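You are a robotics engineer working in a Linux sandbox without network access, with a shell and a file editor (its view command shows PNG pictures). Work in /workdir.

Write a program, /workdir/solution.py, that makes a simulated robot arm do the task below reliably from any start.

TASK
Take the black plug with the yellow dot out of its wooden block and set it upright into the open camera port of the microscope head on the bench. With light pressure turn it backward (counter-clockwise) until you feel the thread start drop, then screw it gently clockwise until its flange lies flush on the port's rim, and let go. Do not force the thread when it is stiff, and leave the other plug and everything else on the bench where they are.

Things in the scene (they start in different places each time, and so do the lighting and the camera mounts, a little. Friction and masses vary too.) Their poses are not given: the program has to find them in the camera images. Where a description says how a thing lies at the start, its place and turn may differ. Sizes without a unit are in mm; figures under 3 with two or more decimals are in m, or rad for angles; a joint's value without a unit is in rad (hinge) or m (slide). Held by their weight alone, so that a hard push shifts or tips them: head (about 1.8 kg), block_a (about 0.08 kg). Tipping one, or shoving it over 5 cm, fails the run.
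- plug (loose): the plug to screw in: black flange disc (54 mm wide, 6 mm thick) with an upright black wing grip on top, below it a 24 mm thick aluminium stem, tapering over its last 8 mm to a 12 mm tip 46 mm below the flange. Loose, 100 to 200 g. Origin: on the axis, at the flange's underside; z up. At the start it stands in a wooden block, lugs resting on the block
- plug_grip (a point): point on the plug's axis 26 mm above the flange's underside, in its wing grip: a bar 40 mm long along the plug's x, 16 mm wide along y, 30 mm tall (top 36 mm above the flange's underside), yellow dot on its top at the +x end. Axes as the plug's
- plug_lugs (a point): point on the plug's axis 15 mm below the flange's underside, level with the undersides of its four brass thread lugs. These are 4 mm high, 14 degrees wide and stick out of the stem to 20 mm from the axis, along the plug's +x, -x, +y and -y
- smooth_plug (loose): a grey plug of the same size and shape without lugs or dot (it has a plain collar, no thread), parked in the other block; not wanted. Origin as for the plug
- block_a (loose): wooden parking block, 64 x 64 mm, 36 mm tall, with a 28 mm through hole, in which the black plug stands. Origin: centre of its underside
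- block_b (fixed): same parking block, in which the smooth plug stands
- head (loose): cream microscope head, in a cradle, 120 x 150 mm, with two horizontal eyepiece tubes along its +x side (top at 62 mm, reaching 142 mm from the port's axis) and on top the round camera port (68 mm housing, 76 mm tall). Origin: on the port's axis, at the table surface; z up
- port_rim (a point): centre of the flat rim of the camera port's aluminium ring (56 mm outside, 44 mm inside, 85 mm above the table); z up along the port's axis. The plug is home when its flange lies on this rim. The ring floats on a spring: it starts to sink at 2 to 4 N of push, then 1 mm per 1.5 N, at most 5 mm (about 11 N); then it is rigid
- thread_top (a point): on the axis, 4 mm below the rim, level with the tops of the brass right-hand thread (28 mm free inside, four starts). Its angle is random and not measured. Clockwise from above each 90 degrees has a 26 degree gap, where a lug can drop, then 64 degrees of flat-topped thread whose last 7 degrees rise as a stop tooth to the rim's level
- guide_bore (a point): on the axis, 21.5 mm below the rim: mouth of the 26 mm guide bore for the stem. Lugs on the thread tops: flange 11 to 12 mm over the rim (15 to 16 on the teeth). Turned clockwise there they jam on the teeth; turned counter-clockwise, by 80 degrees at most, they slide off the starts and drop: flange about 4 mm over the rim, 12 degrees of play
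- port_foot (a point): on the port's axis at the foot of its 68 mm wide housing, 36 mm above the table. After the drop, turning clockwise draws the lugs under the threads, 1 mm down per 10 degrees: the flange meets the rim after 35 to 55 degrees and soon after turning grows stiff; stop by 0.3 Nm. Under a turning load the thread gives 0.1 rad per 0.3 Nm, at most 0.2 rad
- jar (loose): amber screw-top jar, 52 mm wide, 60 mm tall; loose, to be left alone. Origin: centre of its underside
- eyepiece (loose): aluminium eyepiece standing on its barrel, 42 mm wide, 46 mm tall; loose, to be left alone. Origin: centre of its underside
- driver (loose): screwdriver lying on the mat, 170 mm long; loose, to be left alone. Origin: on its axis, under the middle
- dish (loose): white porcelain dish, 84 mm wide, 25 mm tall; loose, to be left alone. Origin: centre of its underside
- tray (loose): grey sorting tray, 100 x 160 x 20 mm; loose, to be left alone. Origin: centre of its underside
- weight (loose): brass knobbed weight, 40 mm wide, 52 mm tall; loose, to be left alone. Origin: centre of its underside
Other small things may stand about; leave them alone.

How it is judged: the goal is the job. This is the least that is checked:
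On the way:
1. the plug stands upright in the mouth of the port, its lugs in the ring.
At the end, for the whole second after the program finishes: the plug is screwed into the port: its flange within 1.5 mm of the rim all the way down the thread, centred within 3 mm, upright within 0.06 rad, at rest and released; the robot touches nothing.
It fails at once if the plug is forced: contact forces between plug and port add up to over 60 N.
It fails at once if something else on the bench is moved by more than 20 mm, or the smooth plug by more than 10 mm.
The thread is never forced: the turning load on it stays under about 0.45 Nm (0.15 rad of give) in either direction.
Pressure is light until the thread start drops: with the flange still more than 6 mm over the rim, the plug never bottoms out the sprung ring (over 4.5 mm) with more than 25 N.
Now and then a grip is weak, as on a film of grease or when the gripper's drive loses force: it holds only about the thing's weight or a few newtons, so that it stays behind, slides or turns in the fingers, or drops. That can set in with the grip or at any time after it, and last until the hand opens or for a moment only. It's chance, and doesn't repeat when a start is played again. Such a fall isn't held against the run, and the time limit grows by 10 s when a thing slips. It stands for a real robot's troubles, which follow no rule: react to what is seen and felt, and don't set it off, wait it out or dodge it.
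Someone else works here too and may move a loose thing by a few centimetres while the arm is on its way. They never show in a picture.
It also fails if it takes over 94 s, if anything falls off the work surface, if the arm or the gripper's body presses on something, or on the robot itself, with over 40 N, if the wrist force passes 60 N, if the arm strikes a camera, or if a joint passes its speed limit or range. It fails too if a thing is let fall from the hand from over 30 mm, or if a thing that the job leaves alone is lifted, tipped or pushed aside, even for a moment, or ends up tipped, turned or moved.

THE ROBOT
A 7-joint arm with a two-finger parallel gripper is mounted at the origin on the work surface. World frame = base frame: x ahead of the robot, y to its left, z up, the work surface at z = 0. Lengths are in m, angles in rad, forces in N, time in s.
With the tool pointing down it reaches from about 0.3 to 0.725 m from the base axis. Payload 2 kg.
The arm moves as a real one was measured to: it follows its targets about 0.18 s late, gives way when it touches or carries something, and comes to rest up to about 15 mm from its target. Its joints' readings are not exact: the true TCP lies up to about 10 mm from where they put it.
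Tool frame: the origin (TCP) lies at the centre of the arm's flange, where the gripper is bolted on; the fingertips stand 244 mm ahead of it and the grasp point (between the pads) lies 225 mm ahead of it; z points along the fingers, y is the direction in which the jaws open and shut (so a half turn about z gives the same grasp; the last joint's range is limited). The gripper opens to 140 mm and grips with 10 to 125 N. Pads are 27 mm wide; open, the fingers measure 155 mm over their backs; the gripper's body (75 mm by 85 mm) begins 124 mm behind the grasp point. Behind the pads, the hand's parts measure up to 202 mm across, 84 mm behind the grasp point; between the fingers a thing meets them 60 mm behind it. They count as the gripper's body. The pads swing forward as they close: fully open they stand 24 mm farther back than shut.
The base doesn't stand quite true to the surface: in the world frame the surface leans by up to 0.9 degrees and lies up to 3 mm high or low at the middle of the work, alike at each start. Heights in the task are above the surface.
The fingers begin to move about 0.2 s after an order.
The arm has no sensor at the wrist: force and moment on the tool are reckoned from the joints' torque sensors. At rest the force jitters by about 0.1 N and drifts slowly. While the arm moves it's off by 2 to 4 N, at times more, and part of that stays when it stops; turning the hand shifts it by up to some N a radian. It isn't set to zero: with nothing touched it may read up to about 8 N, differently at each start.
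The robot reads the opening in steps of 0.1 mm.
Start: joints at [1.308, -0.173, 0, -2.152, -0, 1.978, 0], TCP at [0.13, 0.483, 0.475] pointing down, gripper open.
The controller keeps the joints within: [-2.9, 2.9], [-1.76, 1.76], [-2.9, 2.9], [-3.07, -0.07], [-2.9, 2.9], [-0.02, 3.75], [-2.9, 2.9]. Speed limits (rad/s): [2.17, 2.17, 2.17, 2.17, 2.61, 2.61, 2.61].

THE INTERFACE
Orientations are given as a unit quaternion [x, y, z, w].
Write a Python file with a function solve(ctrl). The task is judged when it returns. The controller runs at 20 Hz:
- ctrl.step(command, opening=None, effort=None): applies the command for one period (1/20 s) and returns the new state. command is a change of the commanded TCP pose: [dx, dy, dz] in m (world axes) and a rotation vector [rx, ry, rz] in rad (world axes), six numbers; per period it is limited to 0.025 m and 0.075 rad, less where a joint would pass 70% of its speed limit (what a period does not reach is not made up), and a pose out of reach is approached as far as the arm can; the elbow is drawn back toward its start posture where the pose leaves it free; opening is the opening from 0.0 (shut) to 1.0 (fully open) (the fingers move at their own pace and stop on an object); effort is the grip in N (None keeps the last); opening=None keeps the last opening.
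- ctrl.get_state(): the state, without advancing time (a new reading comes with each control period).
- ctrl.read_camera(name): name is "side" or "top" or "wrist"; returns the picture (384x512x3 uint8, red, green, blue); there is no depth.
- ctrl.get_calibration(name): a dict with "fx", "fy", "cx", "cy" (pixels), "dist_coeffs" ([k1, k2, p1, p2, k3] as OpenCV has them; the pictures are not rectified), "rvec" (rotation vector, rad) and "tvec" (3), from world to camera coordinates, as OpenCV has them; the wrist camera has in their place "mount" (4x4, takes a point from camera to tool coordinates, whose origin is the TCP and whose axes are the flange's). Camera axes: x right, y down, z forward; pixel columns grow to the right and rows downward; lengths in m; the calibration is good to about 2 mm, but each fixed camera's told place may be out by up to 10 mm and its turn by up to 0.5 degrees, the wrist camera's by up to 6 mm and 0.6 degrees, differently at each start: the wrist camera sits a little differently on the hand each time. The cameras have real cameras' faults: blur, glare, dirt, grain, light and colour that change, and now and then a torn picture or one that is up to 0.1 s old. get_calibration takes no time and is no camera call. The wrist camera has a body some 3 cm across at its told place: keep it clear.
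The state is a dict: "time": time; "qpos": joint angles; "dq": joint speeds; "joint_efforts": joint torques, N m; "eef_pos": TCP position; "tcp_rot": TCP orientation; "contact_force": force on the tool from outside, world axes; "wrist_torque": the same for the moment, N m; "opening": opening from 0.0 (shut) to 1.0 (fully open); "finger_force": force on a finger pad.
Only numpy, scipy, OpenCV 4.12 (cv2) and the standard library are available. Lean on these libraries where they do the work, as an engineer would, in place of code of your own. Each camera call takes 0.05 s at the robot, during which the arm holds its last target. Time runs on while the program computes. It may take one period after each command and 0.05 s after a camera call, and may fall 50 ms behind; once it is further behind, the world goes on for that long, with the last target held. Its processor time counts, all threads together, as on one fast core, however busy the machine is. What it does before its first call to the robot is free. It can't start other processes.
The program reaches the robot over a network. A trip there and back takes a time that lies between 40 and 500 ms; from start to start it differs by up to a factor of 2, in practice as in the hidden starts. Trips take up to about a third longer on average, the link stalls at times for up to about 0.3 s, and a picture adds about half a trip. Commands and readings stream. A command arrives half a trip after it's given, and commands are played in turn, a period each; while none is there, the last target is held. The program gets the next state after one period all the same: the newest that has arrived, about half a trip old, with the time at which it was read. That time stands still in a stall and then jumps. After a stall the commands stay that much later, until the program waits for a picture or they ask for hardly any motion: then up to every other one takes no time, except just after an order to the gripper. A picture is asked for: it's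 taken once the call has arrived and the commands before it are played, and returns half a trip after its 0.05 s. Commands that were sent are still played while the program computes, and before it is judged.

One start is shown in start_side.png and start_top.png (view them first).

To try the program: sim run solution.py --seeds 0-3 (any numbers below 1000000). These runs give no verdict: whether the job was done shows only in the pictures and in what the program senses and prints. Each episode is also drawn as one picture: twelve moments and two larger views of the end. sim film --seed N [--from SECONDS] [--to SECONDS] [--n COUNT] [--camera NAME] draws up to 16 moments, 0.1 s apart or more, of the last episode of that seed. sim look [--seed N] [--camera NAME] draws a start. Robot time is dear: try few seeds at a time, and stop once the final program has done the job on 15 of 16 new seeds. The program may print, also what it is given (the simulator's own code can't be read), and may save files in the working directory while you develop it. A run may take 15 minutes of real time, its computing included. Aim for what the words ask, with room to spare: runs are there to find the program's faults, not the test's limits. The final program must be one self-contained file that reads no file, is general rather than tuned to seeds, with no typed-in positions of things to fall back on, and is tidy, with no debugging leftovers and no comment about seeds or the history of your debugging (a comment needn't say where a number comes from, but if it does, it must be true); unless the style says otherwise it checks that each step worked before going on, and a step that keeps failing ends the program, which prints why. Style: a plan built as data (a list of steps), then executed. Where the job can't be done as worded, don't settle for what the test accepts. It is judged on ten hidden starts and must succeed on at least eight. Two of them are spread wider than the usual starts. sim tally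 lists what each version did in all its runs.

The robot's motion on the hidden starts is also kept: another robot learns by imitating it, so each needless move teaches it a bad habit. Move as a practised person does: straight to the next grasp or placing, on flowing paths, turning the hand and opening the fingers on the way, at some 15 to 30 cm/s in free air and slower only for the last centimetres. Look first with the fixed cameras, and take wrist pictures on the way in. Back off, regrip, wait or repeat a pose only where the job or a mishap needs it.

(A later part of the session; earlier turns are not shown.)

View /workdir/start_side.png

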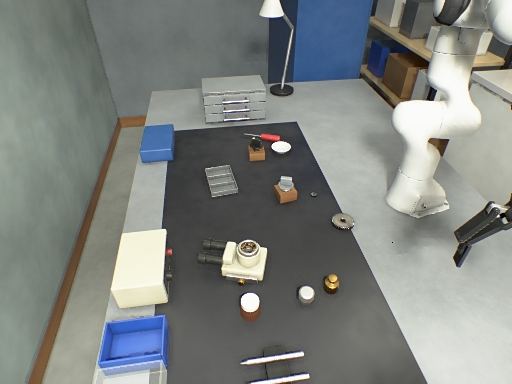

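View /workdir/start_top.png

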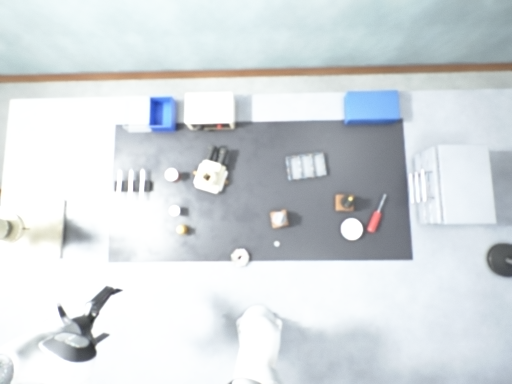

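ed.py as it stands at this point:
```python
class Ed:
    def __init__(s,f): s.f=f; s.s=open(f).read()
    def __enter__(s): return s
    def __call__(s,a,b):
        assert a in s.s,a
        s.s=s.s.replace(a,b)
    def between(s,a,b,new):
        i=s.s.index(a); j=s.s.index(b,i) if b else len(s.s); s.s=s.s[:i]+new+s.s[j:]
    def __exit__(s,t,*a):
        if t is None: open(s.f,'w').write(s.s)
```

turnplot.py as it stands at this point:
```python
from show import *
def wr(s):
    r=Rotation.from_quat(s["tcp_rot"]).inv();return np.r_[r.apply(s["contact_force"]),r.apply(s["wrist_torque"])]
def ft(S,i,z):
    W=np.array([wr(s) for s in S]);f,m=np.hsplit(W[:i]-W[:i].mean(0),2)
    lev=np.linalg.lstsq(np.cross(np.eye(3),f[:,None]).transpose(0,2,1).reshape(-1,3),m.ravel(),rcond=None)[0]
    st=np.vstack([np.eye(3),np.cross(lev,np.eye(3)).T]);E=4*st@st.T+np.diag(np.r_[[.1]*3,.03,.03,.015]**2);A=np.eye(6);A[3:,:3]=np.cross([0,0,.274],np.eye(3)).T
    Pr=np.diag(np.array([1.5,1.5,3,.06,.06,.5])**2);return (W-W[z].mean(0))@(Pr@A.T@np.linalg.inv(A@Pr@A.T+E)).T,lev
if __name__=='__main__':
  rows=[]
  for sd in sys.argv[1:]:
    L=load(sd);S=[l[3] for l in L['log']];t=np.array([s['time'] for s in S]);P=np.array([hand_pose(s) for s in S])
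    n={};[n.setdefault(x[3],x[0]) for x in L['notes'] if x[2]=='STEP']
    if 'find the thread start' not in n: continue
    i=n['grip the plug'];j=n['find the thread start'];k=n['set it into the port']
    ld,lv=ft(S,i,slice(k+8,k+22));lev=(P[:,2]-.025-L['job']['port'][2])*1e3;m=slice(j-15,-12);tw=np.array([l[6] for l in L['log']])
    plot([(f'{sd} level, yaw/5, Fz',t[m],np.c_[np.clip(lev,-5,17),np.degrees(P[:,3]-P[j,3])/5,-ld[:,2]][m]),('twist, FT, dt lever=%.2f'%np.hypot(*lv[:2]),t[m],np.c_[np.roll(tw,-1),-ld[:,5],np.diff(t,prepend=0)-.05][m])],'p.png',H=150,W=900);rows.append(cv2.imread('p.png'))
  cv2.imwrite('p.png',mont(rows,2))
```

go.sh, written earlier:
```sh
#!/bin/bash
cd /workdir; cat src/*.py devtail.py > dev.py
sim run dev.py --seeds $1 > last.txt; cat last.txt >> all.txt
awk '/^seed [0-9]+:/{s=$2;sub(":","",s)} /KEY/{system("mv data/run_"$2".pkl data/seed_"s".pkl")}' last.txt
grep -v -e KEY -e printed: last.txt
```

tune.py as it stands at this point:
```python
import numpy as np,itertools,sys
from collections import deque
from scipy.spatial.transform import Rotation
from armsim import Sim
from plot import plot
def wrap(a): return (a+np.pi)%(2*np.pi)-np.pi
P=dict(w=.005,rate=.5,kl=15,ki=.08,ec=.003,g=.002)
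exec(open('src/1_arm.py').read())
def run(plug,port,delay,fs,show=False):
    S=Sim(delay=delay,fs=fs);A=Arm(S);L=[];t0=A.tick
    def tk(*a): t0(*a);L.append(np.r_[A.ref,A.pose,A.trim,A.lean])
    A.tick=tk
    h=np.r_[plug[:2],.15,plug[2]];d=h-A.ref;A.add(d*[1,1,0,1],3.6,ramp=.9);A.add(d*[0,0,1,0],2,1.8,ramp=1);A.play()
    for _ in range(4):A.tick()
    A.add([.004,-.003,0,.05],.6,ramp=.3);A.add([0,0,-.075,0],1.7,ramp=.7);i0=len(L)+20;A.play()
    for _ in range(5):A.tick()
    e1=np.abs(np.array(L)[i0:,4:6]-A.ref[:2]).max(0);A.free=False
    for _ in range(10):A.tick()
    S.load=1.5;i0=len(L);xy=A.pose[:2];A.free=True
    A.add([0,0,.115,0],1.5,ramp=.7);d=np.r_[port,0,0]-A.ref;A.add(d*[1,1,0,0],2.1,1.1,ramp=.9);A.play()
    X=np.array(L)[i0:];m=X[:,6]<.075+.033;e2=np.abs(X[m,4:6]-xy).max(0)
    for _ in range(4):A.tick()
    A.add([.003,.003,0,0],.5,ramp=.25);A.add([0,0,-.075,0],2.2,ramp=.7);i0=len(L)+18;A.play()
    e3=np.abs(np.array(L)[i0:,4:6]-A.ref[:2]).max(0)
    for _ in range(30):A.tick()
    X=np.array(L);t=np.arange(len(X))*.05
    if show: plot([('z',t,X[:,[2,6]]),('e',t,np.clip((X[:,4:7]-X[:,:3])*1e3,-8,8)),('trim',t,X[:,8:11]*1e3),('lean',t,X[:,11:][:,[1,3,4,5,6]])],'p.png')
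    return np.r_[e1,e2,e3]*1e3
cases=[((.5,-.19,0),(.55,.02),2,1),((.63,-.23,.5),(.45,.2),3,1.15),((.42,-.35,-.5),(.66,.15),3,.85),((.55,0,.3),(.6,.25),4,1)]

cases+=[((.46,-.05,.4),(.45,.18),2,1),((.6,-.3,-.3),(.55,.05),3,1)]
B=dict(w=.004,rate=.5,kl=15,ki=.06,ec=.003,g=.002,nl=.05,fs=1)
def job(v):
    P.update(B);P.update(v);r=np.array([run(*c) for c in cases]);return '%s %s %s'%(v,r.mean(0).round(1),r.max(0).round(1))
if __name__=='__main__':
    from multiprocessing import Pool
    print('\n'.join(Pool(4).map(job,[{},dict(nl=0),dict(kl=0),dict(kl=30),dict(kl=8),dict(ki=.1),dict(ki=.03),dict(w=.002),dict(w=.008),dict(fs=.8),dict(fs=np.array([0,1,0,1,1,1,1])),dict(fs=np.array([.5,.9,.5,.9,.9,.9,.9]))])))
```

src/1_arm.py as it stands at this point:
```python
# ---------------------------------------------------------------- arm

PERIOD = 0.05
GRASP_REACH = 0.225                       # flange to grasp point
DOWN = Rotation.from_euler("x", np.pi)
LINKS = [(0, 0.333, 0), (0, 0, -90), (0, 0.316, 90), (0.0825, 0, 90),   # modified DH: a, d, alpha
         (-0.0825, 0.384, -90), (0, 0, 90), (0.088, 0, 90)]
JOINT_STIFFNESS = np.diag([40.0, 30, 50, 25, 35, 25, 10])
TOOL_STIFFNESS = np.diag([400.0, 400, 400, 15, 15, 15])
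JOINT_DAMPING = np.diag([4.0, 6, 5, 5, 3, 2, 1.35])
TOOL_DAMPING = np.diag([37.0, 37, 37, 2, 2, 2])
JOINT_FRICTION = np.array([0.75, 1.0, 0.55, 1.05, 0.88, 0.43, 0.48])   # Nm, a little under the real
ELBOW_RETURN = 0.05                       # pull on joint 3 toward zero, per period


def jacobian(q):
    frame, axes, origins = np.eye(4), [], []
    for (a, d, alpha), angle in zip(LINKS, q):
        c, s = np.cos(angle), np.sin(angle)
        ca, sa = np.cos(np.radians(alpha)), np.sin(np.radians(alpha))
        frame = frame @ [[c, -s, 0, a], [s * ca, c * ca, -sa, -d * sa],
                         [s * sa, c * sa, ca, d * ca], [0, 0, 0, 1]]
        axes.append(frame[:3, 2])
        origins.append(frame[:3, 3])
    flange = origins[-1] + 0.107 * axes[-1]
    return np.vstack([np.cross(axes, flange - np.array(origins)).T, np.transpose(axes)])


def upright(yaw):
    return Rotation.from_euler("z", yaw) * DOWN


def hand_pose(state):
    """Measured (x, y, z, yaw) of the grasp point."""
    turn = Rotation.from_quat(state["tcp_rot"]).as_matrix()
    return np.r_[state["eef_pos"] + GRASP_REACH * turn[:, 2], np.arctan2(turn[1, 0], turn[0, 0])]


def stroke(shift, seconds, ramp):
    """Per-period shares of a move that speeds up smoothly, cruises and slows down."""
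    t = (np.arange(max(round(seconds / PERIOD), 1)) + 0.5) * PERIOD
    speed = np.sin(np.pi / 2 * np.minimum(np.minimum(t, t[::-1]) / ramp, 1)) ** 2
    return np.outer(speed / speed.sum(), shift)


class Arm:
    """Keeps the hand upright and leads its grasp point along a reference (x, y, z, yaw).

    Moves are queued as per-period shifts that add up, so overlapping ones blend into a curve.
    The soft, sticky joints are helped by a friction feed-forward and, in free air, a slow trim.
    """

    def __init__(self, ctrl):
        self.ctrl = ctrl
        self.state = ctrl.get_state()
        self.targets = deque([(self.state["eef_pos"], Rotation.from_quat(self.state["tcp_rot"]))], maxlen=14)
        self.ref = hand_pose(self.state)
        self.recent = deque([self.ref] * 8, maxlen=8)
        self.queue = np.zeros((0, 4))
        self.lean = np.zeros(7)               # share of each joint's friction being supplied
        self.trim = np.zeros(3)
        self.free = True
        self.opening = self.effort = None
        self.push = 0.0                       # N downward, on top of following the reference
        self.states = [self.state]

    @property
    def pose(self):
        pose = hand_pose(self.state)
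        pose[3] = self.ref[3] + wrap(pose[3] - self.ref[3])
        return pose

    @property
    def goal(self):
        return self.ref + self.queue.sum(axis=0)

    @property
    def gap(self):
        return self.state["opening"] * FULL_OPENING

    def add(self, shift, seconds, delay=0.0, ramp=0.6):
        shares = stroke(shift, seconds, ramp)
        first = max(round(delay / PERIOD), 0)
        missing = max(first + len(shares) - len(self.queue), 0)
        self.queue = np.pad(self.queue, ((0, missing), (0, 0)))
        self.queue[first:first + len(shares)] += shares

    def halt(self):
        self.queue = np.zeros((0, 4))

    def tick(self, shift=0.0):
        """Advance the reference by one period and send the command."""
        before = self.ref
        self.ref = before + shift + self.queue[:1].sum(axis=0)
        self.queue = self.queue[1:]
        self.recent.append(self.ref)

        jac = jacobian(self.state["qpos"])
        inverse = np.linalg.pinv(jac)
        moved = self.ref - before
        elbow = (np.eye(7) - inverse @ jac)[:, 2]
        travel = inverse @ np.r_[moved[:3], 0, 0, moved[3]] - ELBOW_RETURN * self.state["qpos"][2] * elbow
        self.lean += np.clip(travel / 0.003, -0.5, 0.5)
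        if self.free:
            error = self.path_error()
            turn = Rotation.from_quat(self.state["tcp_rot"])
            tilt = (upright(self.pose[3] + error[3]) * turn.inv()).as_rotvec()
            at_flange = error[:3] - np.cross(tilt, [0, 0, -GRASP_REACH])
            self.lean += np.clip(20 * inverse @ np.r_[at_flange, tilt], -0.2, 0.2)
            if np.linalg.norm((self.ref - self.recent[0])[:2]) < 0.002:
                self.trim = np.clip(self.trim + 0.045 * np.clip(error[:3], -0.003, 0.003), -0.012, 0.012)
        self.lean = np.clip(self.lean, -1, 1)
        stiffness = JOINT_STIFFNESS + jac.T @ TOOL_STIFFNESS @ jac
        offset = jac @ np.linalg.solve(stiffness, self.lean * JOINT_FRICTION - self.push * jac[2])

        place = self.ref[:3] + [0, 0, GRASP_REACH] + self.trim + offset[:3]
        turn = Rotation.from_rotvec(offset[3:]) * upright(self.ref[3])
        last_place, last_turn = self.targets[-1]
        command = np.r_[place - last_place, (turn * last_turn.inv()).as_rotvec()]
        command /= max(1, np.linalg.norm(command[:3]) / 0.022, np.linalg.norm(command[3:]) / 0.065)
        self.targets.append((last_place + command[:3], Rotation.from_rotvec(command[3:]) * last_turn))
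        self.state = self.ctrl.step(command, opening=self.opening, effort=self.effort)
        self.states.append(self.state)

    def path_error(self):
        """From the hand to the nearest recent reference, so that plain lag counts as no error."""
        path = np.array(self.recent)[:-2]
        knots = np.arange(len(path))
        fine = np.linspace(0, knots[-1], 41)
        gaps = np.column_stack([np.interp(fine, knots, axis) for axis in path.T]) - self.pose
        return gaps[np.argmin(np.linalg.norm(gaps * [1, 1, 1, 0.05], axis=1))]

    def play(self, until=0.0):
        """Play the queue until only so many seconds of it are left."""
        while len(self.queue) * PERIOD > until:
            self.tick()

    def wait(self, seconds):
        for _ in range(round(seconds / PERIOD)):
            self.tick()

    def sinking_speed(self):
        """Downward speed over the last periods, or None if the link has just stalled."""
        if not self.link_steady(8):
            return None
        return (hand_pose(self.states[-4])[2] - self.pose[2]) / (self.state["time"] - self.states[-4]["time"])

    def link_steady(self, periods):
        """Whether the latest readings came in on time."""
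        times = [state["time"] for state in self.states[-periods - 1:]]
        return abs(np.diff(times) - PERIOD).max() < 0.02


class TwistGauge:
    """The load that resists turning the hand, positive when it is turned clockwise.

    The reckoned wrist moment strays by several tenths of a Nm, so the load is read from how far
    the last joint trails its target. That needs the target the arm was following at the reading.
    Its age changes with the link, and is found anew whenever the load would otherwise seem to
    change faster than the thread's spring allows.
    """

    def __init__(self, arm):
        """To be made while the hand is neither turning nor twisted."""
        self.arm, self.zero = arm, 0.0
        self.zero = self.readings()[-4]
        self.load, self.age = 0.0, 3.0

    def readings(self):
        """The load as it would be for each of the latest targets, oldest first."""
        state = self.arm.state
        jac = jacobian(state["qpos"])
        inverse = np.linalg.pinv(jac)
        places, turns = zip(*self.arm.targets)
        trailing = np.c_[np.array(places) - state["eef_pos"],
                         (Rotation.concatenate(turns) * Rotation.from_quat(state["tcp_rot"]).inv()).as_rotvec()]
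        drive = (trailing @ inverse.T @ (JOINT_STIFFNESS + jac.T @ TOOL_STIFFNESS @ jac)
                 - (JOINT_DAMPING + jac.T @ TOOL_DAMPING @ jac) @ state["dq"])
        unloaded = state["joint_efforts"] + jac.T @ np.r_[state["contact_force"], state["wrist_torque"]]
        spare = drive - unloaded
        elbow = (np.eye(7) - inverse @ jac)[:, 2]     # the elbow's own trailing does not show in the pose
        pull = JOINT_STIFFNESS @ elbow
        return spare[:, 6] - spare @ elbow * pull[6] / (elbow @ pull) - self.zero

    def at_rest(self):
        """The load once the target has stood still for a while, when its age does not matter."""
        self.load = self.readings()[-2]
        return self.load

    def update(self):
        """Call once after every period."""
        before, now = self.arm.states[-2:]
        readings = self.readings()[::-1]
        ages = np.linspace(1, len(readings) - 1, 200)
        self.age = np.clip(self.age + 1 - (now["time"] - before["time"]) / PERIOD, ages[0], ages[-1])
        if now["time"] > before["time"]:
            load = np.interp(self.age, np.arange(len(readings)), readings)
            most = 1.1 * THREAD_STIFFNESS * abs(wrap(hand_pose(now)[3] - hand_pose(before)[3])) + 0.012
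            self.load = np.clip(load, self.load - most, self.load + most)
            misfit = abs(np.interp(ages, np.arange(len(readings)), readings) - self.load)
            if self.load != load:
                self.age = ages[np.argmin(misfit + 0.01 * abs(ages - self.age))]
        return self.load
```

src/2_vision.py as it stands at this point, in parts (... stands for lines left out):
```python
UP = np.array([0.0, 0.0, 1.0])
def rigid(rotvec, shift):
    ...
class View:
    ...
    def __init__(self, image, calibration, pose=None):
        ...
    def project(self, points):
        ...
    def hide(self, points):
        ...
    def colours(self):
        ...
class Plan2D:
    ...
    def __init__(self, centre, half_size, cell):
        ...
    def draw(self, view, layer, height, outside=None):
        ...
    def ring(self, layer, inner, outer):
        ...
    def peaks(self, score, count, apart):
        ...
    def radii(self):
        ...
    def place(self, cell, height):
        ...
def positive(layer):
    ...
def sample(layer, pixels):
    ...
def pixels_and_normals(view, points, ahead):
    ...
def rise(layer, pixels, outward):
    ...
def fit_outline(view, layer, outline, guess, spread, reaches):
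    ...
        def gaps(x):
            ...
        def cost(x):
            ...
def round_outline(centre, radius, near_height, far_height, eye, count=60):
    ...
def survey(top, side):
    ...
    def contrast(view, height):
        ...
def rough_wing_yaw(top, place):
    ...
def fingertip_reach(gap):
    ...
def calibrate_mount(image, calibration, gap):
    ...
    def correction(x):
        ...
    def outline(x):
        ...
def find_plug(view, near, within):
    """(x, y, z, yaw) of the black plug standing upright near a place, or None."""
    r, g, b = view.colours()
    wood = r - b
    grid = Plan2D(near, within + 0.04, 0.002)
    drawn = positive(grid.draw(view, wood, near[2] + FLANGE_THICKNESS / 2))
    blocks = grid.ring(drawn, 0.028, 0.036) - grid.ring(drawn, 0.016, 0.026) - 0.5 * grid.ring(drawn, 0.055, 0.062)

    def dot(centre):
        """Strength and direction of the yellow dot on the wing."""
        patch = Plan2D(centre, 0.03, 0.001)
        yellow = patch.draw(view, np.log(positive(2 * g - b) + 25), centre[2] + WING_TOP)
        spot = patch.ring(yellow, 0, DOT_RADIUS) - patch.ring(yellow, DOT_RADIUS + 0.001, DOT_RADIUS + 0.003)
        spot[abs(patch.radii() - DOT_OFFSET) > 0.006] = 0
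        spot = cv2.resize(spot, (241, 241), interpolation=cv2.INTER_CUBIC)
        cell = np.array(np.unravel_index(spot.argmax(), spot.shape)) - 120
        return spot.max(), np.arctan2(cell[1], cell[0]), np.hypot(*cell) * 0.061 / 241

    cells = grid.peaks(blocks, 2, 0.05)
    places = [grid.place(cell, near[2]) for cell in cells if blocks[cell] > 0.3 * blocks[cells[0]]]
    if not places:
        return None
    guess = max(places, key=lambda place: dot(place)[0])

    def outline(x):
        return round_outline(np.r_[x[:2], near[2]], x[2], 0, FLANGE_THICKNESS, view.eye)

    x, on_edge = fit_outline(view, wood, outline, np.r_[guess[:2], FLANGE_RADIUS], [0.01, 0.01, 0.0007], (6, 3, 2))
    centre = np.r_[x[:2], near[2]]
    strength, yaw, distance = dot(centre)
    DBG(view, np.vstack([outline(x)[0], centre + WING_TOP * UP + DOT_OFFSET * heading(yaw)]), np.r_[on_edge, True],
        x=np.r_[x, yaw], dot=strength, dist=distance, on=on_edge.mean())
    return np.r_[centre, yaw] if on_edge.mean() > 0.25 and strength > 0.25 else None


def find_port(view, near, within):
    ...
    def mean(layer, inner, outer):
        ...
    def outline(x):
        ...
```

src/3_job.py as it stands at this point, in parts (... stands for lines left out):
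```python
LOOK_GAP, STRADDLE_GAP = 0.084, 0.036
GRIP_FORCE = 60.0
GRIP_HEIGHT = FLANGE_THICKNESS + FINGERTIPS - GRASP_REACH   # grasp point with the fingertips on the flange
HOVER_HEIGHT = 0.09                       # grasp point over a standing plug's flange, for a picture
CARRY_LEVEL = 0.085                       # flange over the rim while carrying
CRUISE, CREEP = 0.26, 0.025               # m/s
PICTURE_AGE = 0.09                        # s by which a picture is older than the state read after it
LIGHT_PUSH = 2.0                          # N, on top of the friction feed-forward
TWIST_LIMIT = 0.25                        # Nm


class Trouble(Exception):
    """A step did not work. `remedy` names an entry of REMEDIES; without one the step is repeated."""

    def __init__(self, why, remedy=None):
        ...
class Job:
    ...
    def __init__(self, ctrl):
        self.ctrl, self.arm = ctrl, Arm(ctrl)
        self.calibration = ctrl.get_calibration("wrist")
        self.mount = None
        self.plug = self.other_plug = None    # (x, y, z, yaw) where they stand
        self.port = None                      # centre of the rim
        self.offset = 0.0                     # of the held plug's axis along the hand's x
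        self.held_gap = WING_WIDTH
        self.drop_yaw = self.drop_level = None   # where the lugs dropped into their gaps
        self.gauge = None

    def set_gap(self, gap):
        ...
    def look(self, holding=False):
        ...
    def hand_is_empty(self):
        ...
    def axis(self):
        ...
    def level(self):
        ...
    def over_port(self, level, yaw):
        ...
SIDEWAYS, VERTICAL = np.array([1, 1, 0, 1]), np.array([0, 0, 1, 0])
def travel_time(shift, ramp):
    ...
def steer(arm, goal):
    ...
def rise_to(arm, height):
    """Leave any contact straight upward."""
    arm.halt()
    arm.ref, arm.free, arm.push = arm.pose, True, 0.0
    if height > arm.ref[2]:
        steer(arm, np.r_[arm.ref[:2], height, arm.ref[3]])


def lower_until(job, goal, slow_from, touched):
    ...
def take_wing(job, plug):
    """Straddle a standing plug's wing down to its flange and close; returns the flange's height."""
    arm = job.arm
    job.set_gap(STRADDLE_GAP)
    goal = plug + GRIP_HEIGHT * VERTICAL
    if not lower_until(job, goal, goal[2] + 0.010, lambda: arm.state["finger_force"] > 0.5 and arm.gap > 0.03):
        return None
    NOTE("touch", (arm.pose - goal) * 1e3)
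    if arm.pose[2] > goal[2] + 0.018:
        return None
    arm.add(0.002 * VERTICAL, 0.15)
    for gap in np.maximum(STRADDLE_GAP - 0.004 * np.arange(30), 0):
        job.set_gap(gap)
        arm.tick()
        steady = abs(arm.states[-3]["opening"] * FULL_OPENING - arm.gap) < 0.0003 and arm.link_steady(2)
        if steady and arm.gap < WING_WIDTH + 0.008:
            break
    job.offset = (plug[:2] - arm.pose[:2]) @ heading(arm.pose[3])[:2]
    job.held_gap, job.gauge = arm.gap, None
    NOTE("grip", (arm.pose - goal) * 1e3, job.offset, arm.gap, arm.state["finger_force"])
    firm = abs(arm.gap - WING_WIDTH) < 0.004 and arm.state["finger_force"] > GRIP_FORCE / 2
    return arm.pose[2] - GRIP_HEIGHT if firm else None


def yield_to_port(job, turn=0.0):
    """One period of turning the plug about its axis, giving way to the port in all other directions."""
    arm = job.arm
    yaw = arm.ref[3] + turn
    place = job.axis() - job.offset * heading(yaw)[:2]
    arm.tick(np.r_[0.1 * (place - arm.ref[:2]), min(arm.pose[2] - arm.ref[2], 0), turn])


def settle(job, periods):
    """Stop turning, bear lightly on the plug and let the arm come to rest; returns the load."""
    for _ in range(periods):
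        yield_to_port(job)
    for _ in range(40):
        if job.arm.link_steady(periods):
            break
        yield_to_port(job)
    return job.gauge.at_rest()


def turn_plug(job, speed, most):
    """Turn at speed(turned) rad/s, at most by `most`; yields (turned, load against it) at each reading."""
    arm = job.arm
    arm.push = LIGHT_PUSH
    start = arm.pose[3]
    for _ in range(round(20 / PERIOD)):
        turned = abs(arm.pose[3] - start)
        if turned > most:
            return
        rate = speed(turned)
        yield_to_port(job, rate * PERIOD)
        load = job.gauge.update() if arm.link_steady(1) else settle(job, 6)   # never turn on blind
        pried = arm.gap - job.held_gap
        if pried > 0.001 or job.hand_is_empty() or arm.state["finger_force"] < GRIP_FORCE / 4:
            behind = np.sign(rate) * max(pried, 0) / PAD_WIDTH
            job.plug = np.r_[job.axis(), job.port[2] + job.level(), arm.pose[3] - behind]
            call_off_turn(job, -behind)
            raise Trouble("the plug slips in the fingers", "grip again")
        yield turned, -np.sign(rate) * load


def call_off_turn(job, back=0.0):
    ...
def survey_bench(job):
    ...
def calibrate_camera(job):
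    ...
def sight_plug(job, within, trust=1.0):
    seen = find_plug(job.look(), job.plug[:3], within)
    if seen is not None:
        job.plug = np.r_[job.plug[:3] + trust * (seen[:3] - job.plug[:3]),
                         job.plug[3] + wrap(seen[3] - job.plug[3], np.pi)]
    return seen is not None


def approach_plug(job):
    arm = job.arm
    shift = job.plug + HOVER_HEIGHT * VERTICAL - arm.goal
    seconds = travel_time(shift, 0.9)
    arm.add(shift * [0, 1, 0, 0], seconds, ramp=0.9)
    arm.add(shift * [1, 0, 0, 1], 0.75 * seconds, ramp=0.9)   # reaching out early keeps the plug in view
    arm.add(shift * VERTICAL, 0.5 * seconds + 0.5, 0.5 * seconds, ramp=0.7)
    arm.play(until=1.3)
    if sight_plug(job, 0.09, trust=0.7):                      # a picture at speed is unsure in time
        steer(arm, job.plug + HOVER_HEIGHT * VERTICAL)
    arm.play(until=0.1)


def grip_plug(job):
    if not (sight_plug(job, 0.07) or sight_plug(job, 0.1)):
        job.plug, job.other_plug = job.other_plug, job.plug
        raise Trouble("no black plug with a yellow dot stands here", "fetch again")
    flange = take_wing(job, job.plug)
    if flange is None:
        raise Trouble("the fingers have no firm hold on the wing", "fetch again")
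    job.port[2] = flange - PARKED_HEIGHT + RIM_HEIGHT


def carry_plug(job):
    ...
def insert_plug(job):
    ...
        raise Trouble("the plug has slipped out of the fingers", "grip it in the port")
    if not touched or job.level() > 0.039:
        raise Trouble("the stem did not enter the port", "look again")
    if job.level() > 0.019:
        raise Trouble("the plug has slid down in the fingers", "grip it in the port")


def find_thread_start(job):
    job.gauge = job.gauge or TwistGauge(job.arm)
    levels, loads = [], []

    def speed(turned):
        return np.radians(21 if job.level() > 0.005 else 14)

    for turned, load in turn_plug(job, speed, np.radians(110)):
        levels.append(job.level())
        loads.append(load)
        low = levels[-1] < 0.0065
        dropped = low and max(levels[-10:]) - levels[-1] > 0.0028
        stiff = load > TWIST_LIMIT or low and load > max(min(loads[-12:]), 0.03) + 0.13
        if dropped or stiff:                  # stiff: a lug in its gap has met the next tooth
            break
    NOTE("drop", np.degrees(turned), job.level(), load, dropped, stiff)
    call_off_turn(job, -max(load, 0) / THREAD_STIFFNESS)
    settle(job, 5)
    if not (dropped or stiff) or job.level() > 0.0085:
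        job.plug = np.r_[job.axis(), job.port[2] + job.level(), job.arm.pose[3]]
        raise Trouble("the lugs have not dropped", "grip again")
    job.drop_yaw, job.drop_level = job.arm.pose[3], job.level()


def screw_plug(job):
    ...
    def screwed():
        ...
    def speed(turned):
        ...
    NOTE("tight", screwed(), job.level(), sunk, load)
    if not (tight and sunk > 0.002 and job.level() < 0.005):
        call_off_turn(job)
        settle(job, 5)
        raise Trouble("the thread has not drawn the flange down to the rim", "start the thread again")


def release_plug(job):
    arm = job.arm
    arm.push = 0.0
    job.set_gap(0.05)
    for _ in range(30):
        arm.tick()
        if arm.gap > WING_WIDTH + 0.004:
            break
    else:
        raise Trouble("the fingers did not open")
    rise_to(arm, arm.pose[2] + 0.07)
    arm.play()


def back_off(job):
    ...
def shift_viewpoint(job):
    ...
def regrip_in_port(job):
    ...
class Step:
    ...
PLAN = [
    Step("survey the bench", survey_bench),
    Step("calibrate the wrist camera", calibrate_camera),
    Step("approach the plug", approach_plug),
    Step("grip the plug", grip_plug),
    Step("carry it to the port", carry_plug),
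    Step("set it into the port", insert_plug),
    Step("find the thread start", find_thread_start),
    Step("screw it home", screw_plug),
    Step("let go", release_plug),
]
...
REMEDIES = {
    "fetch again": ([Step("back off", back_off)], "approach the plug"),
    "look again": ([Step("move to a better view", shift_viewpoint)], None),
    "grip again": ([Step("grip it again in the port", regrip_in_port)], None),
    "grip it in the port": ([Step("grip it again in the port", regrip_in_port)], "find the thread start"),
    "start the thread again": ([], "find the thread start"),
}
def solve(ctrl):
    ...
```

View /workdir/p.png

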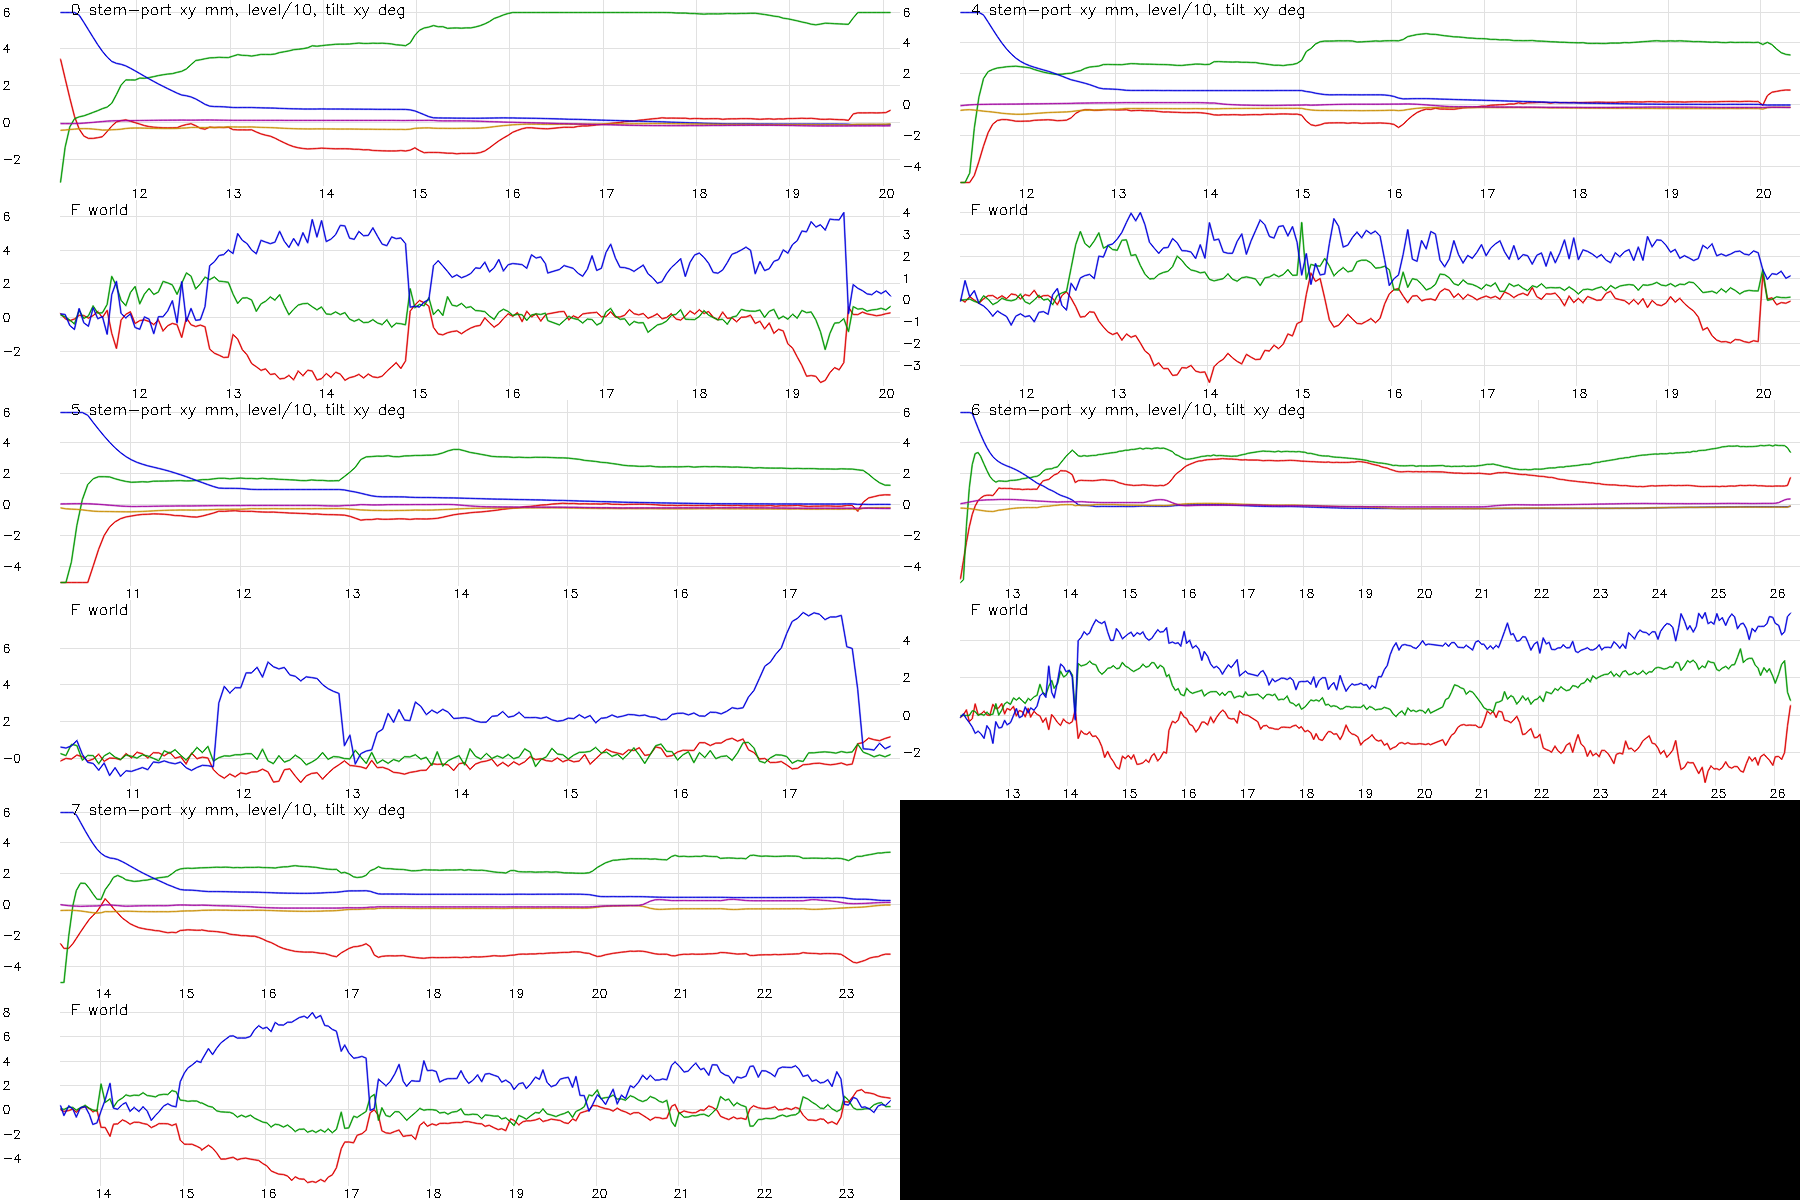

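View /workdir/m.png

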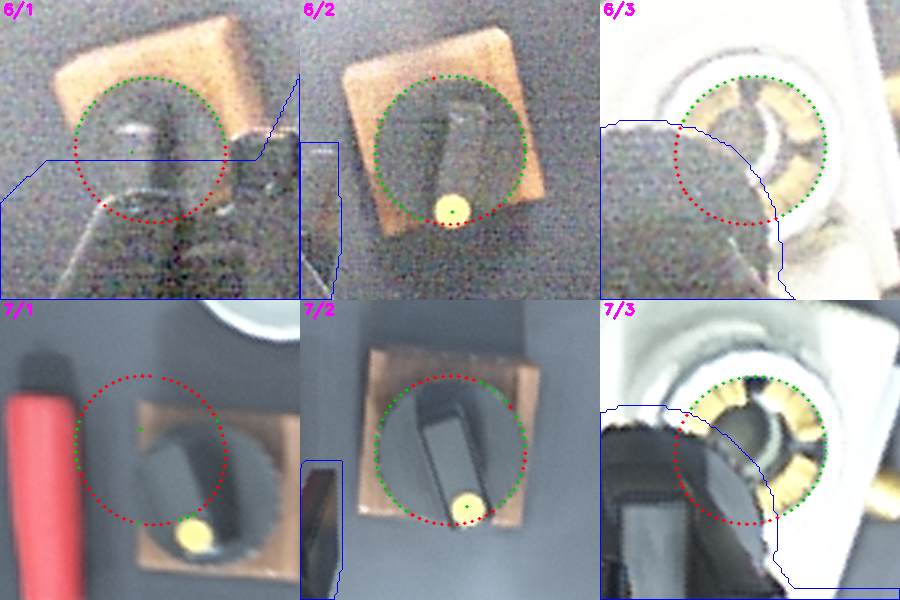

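```bash
cd /workdir; python3 - <<'E'
from ed import Ed
with Ed('src/1_arm.py') as r:
    r("        self.lean += np.clip(travel / 0.003, -0.5, 0.5)\n        if self.free:\n","        lean = self.lean + np.clip(travel / 0.003, -0.5, 0.5)\n        if not self.free:\n            lean[:6] = self.lean[:6]\n        else:\n")
    r("            self.lean += np.clip(20","            lean += np.clip(20")
    r("self.lean = np.clip(self.lean, -1, 1)","self.lean = np.clip(lean, -1, 1)")
    r("        offset = jac @ np.linalg.solve(stiffness, self.lean * JOINT_FRICTION - self.push * jac[2])",
      "        friction = self.lean * JOINT_FRICTION * np.r_[[self.sliding] * 6, 1]\n        offset = jac @ np.linalg.solve(stiffness, friction - self.push * jac[2])")
    r("        self.free = True\n","        self.free = True                      # in contact the trim and the feed-forward stay as they are\n        self.sliding = True                   # False while borne: the feed-forward would only load the contact\n")
    r("self.load = self.readings()[-2]","self.load = self.readings()[-3]")
with Ed('src/2_vision.py') as r:
    r("    wood = r - b\n","    wood = np.minimum(r - b, 3.5 * (g - b) + 10)\n")
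    r("fit_outline(view, wood, outline","fit_outline(view, r - b, outline")
with Ed('src/3_job.py') as r:
    r("LIGHT_PUSH = 2.0                          # N, on top of the friction feed-forward","LIGHT_PUSH, FIRM_PUSH = 2.5, 4.0          # N\nBENCH_SLOPE = np.array([0.0, -0.0075])    # rise per m along x and y, measured by touch")
    r("TWIST_LIMIT = 0.25","TWIST_LIMIT = 0.22")
    r("arm.ref, arm.free, arm.push = arm.pose, True, 0.0","arm.ref, arm.free, arm.sliding, arm.push = arm.pose, True, True, 0.0")
    r("min(arm.pose[2] - arm.ref[2], 0), turn]","0.4 * (arm.pose[2] - arm.ref[2]), turn]")
    r("job.port[2] = flange - PARKED_HEIGHT + RIM_HEIGHT","job.port[2] = flange - PARKED_HEIGHT + RIM_HEIGHT + BENCH_SLOPE @ (job.port - job.plug[:3])[:2]")
    r("    arm.add(0.002 * VERTICAL, 0.15)\n","    job.look()\n    arm.free = True\n    arm.add(0.002 * VERTICAL, 0.15)\n")
    r("        job.set_gap(gap)\n        arm.tick()\n","        job.set_gap(gap)\n        arm.tick()\n        arm.free = len(arm.queue) > 0\n")
    r("arm.play(until=1.3)","arm.play(until=1.0)")
    r.between("def settle(job","def turn_plug",'''def settle(job):
    """Stop turning and let the arm come to rest on the plug; returns the twisting load."""
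    arm = job.arm
    for period in range(50):
        yield_to_port(job)
        if period >= 4 and arm.link_steady(4):
            moved = abs(hand_pose(arm.states[-3]) - hand_pose(arm.state))
            if moved[2] < 0.0004 and moved[3] < 0.003 and abs(arm.state["dq"][6]) < 0.03:
                break
    return job.gauge.at_rest()


''')
    r("    arm.push = LIGHT_PUSH\n    start","    start")
    r("settle(job, 6)   #","settle(job)   #")
    r.between("def find_thread_start","def release_plug",'''def turn_back(job, most):
    """Turn counter-clockwise until the plug starts to drop or a lug meets the far side of its gap."""
    levels, loads = [], []
    in_gap = job.level() < DROPPED_LEVEL
    job.arm.push, job.arm.sliding = LIGHT_PUSH, False
    for load in turn_plug(job, lambda: np.radians(12 if in_gap else 19), most):
        levels.append(job.level())
        loads.append(load)
        dropping = levels[-1] < 0.0085 and max(levels[-7:]) - levels[-1] > 0.0015
        if dropping or load > TWIST_LIMIT or levels[-1] < 0.0085 and load > max(min(loads[-10:]), 0.04) + 0.11:
            break
    NOTE("event", np.degrees(job.arm.pose[3]), job.level(), load, dropping)
    call_off_turn(job, -max(load, 0) / THREAD_STIFFNESS)


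def find_thread_start(job):
    arm = job.arm
    job.gauge = job.gauge or TwistGauge(arm)
    last = arm.pose[3] + np.radians(115)
    for push in FIRM_PUSH + np.arange(4):
        turn_back(job, max(last - arm.pose[3], 0.1))
        arm.push, arm.sliding = push, True
        rest = settle(job)
        NOTE("pressed", job.level(), rest)
        if job.level() < DROPPED_LEVEL:
            job.drop_yaw = arm.pose[3]
            return
    job.plug = np.r_[job.axis(), job.port[2] + job.level(), arm.pose[3]]
    raise Trouble("the lugs do not drop", "grip again")


def screw_plug(job):
    arm = job.arm
    job.gauge = job.gauge or TwistGauge(arm)
    arm.push, arm.sliding = LIGHT_PUSH, True
    loads, tight = [], False

    def screwed():
        return np.degrees(job.drop_yaw - arm.pose[3])

    for load in turn_plug(job, lambda: -np.radians(np.interp(screwed(), (28, 42), (17, 10))), np.radians(80 - screwed())):
        loads.append(load)
        if load > TWIST_LIMIT or screwed() > 15 and load > max(min(loads[-25:]), 0) + 0.12:
            yield_to_port(job, (arm.pose[3] - arm.ref[3]) * 0.3)
            rest = settle(job)
            NOTE("rest", screwed(), load, rest)
            tight = rest > 0.12
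            if tight:
                break
            loads.clear()
    NOTE("tight", screwed(), job.level())
    if not (tight and screwed() > 30 and job.level() < 0.0035):
        call_off_turn(job, max(job.gauge.load, 0) / THREAD_STIFFNESS)
        settle(job)
        raise Trouble("the thread has not drawn the flange down to the rim", "start the thread again")


''')
    r("self.drop_yaw = self.drop_level = None   #","self.drop_yaw = None                  #")
    r('''    """Turn at speed(turned) rad/s, at most by `most`; yields (turned, load against it) at each reading."""''','''    """Turn at speed() rad/s, at most by `most`; yields the load against the turn at each reading."""''')
    r('''        turned = abs(arm.pose[3] - start)
        if turned > most:
            return
        rate = speed(turned)''','''        if abs(arm.pose[3] - start) > most:
            return
        rate = speed()''')
    r("yield turned, -np.sign","yield -np.sign")
    r("TWIST_LIMIT =","DROPPED_LEVEL = 0.0063                    # flange over the rim: between lugs in the gaps and on the threads\nTWIST_LIMIT =")
E
./go.sh 6-11 | grep -v -e STEP -e peaks; python3 turnplot.py 6 7 8 9 10 11
```

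View /workdir/p.png

```text
seed 6: ran (21.82 s)
    0.01 survey [ 0.58   -0.368   0.051  -0.3218] [ 0.64  -0.004  0.085]
        {'x': [-0.0003, 0.0017, 0.0053, -0.0002, 0.0002, -0.0005], 'on': 0.7656}
        {'x': [0.5863, -0.3788, 0.0271, 0.3456], 'dot': 0.153, 'dist': 0.0067, 'on': 0.55}
        {'x': [0.5848, -0.3761, 0.0269, -0.3883], 'dot': 0.7644, 'dist': 0.012, 'on': 0.7833}
    7.55 touch [ 1.3088 -0.5596  4.0956 -2.925 ]
    8.46 grip [ 2.1873 -0.3966  5.2092 -2.7629] -0.0022 0.0137 60.0862
        {'x': [0.6456, -0.0104, 0.0218], 'score': [0.0217, 0.0023], 'on': 0.6333}
    14.38 seated [ 1.2419  2.4855 -1.0158 -2.1103] 0.003
    15.07 event -17.7893 0.0026 0.1502 0.0
    15.63 pressed 0.0025 -0.0581
    18.78 rest 37.2355 0.1568 0.1371
    18.78 tight 37.2355 0.0013
    the plug is screwed home
seed 7: ran (33.32 s)
    0.02 survey [ 0.452  -0.356   0.051   0.4324] [0.54  0.272 0.085]
        {'x': [-0.0001, -0.0012, 0.0025, -0.0, 0.0003, 0.0013], 'on': 1.0}
        {'x': [0.4573, -0.3663, 0.027, 0.7991], 'dot': 0.5896, 'dist': 0.0131, 'on': 0.7667}
        {'x': [0.4555, -0.364, 0.0268, 0.7576], 'dot': 0.6596, 'dist': 0.0129, 'on': 0.5833}
    7.35 touch [ 0.9972 -0.3901  2.9219 -3.0792]
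    8.24 grip [ 1.7732 -0.6899  4.2011 -2.9222] -0.0008 0.0137 60.1896
    carry it to the port: the plug has slipped out of the fingers
        {'x': [0.4556, -0.3644, 0.027, 0.7854], 'dot': 0.624, 'dist': 0.0132, 'on': 0.6}
        {'x': [0.4563, -0.3636, 0.027, 0.7854], 'dot': 0.6535, 'dist': 0.0122, 'on': 0.5667}
    13.27 touch [ 0.0638 -0.406   3.147  -4.9645]
    14.18 grip [ 0.6891 -0.9066  4.1595 -4.5758] 0.0001 0.0138 60.2177
        {'x': [0.5484, 0.2681, 0.0222], 'score': [0.0601, 0.0041], 'on': 0.6}
    20.52 seated [-1.3055  1.382  10.3872 -5.4495] 0.0144
    25.81 event 95.4234 0.0105 0.2286 0.0
    26.67 pressed 0.0044 -0.0676
    30.61 rest 52.747 0.1453 0.1816
    30.61 tight 52.747 0.0018
    the plug is screwed home
seed 8: ran (30.31 s)
    0.03 survey [ 0.54   -0.184   0.051  -0.0831] [0.448 0.188 0.085]
        {'x': [-0.0014, -0.0017, 0.0031, -0.002, 0.0005, -0.0052], 'on': 1.0}
        {'x': [0.5452, -0.1874, 0.0265, -0.4978], 'dot': 0.1461, 'dist': 0.0133, 'on': 0.8}
        {'x': [0.544, -0.1877, 0.0266, -0.1083], 'dot': 0.6611, 'dist': 0.0117, 'on': 0.7667}
    6.96 touch [ 1.4304 -0.5081  1.8831 -2.515 ]
    7.78 grip [ 1.9525 -0.759   3.089  -2.8378] -0.002 0.0137 59.9942
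        {'x': [0.4583, 0.2019, 0.0217], 'score': [0.0803, 0.0169], 'on': 1.0}
    13.30 seated [ 0.2184  2.4497  8.8177 -4.1656] 0.0128
    19.20 event 89.6306 0.0096 0.2418 0.0
    20.00 pressed 0.008 -0.0321
    20.50 event 89.1056 0.0079 0.1521 0.0
    21.15 pressed 0.0072 -0.0913
    21.60 event 89.4382 0.0071 0.1757 0.0
    22.25 pressed 0.0064 -0.0928
    22.75 event 90.0966 0.0067 0.2262 0.0
    23.65 pressed 0.0019 -0.0538
    27.65 rest 52.9749 0.1511 0.1513
    27.65 tight 52.9749 0.0009
    the plug is screwed home
seed 9: ran (47.73 s, 0.05 s of it while the program computed)
    0.02 survey [ 0.544  -0.18    0.051  -0.2663] [0.632 0.124 0.085]
        {'x': [0.0009, 0.0024, 0.0027, -0.0018, 0.0009, -0.0021], 'on': 1.0}
        {'x': [0.5415, -0.204, 0.027, -0.0476], 'dot': 0.3499, 'dist': 0.0106, 'on': 0.5}
        {'x': [0.5397, -0.2014, 0.0266, -0.1297], 'dot': 0.795, 'dist': 0.0117, 'on': 0.6167}
    6.91 touch [ 0.9404  0.3344  2.4032 -3.0747]
    7.83 grip [ 1.6088 -0.6362  3.215  -2.9249] -0.0017 0.0137 59.9859
        {'x': [0.6045, 0.0954, 0.022], 'score': [0.0542, 0.0058], 'on': 0.85}
    12.99 seated [-0.0065  1.1897 11.3807 -1.0754] 0.0154
    17.74 event 76.1879 0.0111 0.2348 0.0
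    18.44 pressed 0.0094 -0.0981
    18.99 event 76.4851 0.0093 0.2358 0.0
    19.69 pressed 0.0086 -0.1007
    20.24 event 76.7087 0.009 0.2447 0.0
    20.94 pressed 0.0081 -0.1194
    21.49 event 76.7472 0.0089 0.241 0.0
    22.19 pressed 0.0076 -0.1209
    find the thread start: the lugs do not drop
    24.24 touch [-1.6391  0.9203 -3.3641 -1.698 ]
    25.16 grip [ 0.3955  1.1113  0.8846 -1.8015] -0.0012 0.0135 59.4615
    25.66 event 77.498 0.0084 0.168 0.0
    26.31 pressed 0.0084 -0.0556
    26.81 event 78.05 0.0084 0.173 0.0
    27.46 pressed 0.0084 -0.0859
    27.96 event 78.4919 0.0084 0.2122 0.0
    28.61 pressed 0.0084 -0.0694
    29.16 event 78.9939 0.0084 0.1856 0.0
    29.81 pressed 0.0083 -0.09
    find the thread start: the lugs do not drop
    31.96 touch [-1.2369  0.5809 -4.3302 -0.7873]
    32.87 grip [ 0.4574  0.6175 -0.1593 -1.1197] -0.0007 0.0136 59.3011
    33.37 event 80.2555 0.0081 0.1805 0.0
    34.02 pressed 0.0081 -0.0492
    34.52 event 80.3905 0.0081 0.1804 0.0
    35.17 pressed 0.0081 -0.0585
    35.67 event 80.5201 0.0081 0.177 0.0
    36.32 pressed 0.0081 -0.0709
    37.32 event 80.6459 0.0081 0.2033 0.0
    38.02 pressed 0.008 -0.0576
    find the thread start: the lugs do not drop
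    40.12 touch [-0.7885  0.58   -3.5907 -0.2191]
    41.06 grip [ 0.7032  0.4523  0.9569 -0.7265] -0.0006 0.0136 59.022
    41.66 event 82.9978 0.0089 0.2371 0.0
    42.36 pressed 0.0089 -0.0091
    43.01 event 84.454 0.0089 0.229 0.0
    43.71 pressed 0.0089 -0.0801
    44.31 event 85.101 0.0089 0.2218 0.0
    45.01 pressed 0.0089 -0.0388
    45.66 event 86.8032 0.0089 0.261 0.0
    46.36 pressed 0.0088 -0.0772
    find the thread start: the lugs do not drop
    giving up: 'find the thread start' failed 4 times
seed 10: ran (24.04 s, 0.06 s of it while the program computed)
    0.03 survey [ 0.544  -0.02    0.051   0.6857] [0.496 0.16  0.085]
        {'x': [-0.0027, -0.0041, -0.0018, 0.0003, 0.0006, 0.0019], 'on': 1.0}
        {'x': [0.5527, -0.0323, 0.0268, 0.7709], 'dot': 0.9186, 'dist': 0.0124, 'on': 0.8667}
        {'x': [0.5507, -0.03, 0.0266, 0.7705], 'dot': 0.8986, 'dist': 0.012, 'on': 0.6667}
    6.40 touch [ 0.5587 -0.0595  0.8107 -5.3377]
    7.24 grip [ 0.8252  1.134   2.0004 -5.3468] -0.0014 0.0137 60.0052
        {'x': [0.501, 0.152, 0.0223], 'score': [0.093, 0.0067], 'on': 0.6667}
    11.83 seated [-1.0917  1.7337 10.3934 -1.1621] 0.0144
    16.62 event 109.4642 0.0105 0.2247 0.0
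    17.48 pressed 0.0039 -0.0421
    21.38 rest 52.1292 0.1703 0.1616
    21.38 tight 52.1292 0.0009
    the plug is screwed home
seed 11: ran (23.27 s, 0.05 s of it while the program computed)
    0.03 survey [ 0.544  -0.18    0.051   0.2985] [0.416 0.032 0.085]
        {'x': [-0.0043, 0.0026, -0.0005, -0.0016, 0.0002, -0.0064], 'on': 0.9688}
        {'x': [0.5607, -0.1873, 0.0268, 0.2783], 'dot': 0.5761, 'dist': 0.0129, 'on': 0.65}
        {'x': [0.5586, -0.1896, 0.0268, 0.1932], 'dot': 0.687, 'dist': 0.0119, 'on': 0.7}
    6.75 touch [ 1.2616 -0.0298  2.0847 -3.2244]
    7.58 grip [ 1.9912 -0.5363  3.2502 -3.1659] -0.0019 0.0137 60.1155
        {'x': [0.4281, 0.0285, 0.0219], 'score': [0.0729, 0.0084], 'on': 0.6333}
    12.61 seated [ 0.7333  1.9219  5.9174 -3.707 ] 0.0099
    15.96 event 68.8726 0.0084 0.1698 0.0
    16.61 pressed 0.0037 -0.0424
    20.61 rest 52.9967 0.1589 0.1752
    20.61 tight 52.9967 0.0003
    the plug is screwed home
seed 6 drawn, picture: /workdir/pics/film_29_6.png
seed 7 drawn, picture: /workdir/pics/film_29_7.png
seed 8 drawn, picture: /workdir/pics/film_29_8.png
seed 9 drawn, picture: /workdir/pics/film_29_9.png
seed 10 drawn, picture: /workdir/pics/film_29_10.png
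seed 11 drawn, picture: /workdir/pics/film_29_11.png
6 run
```

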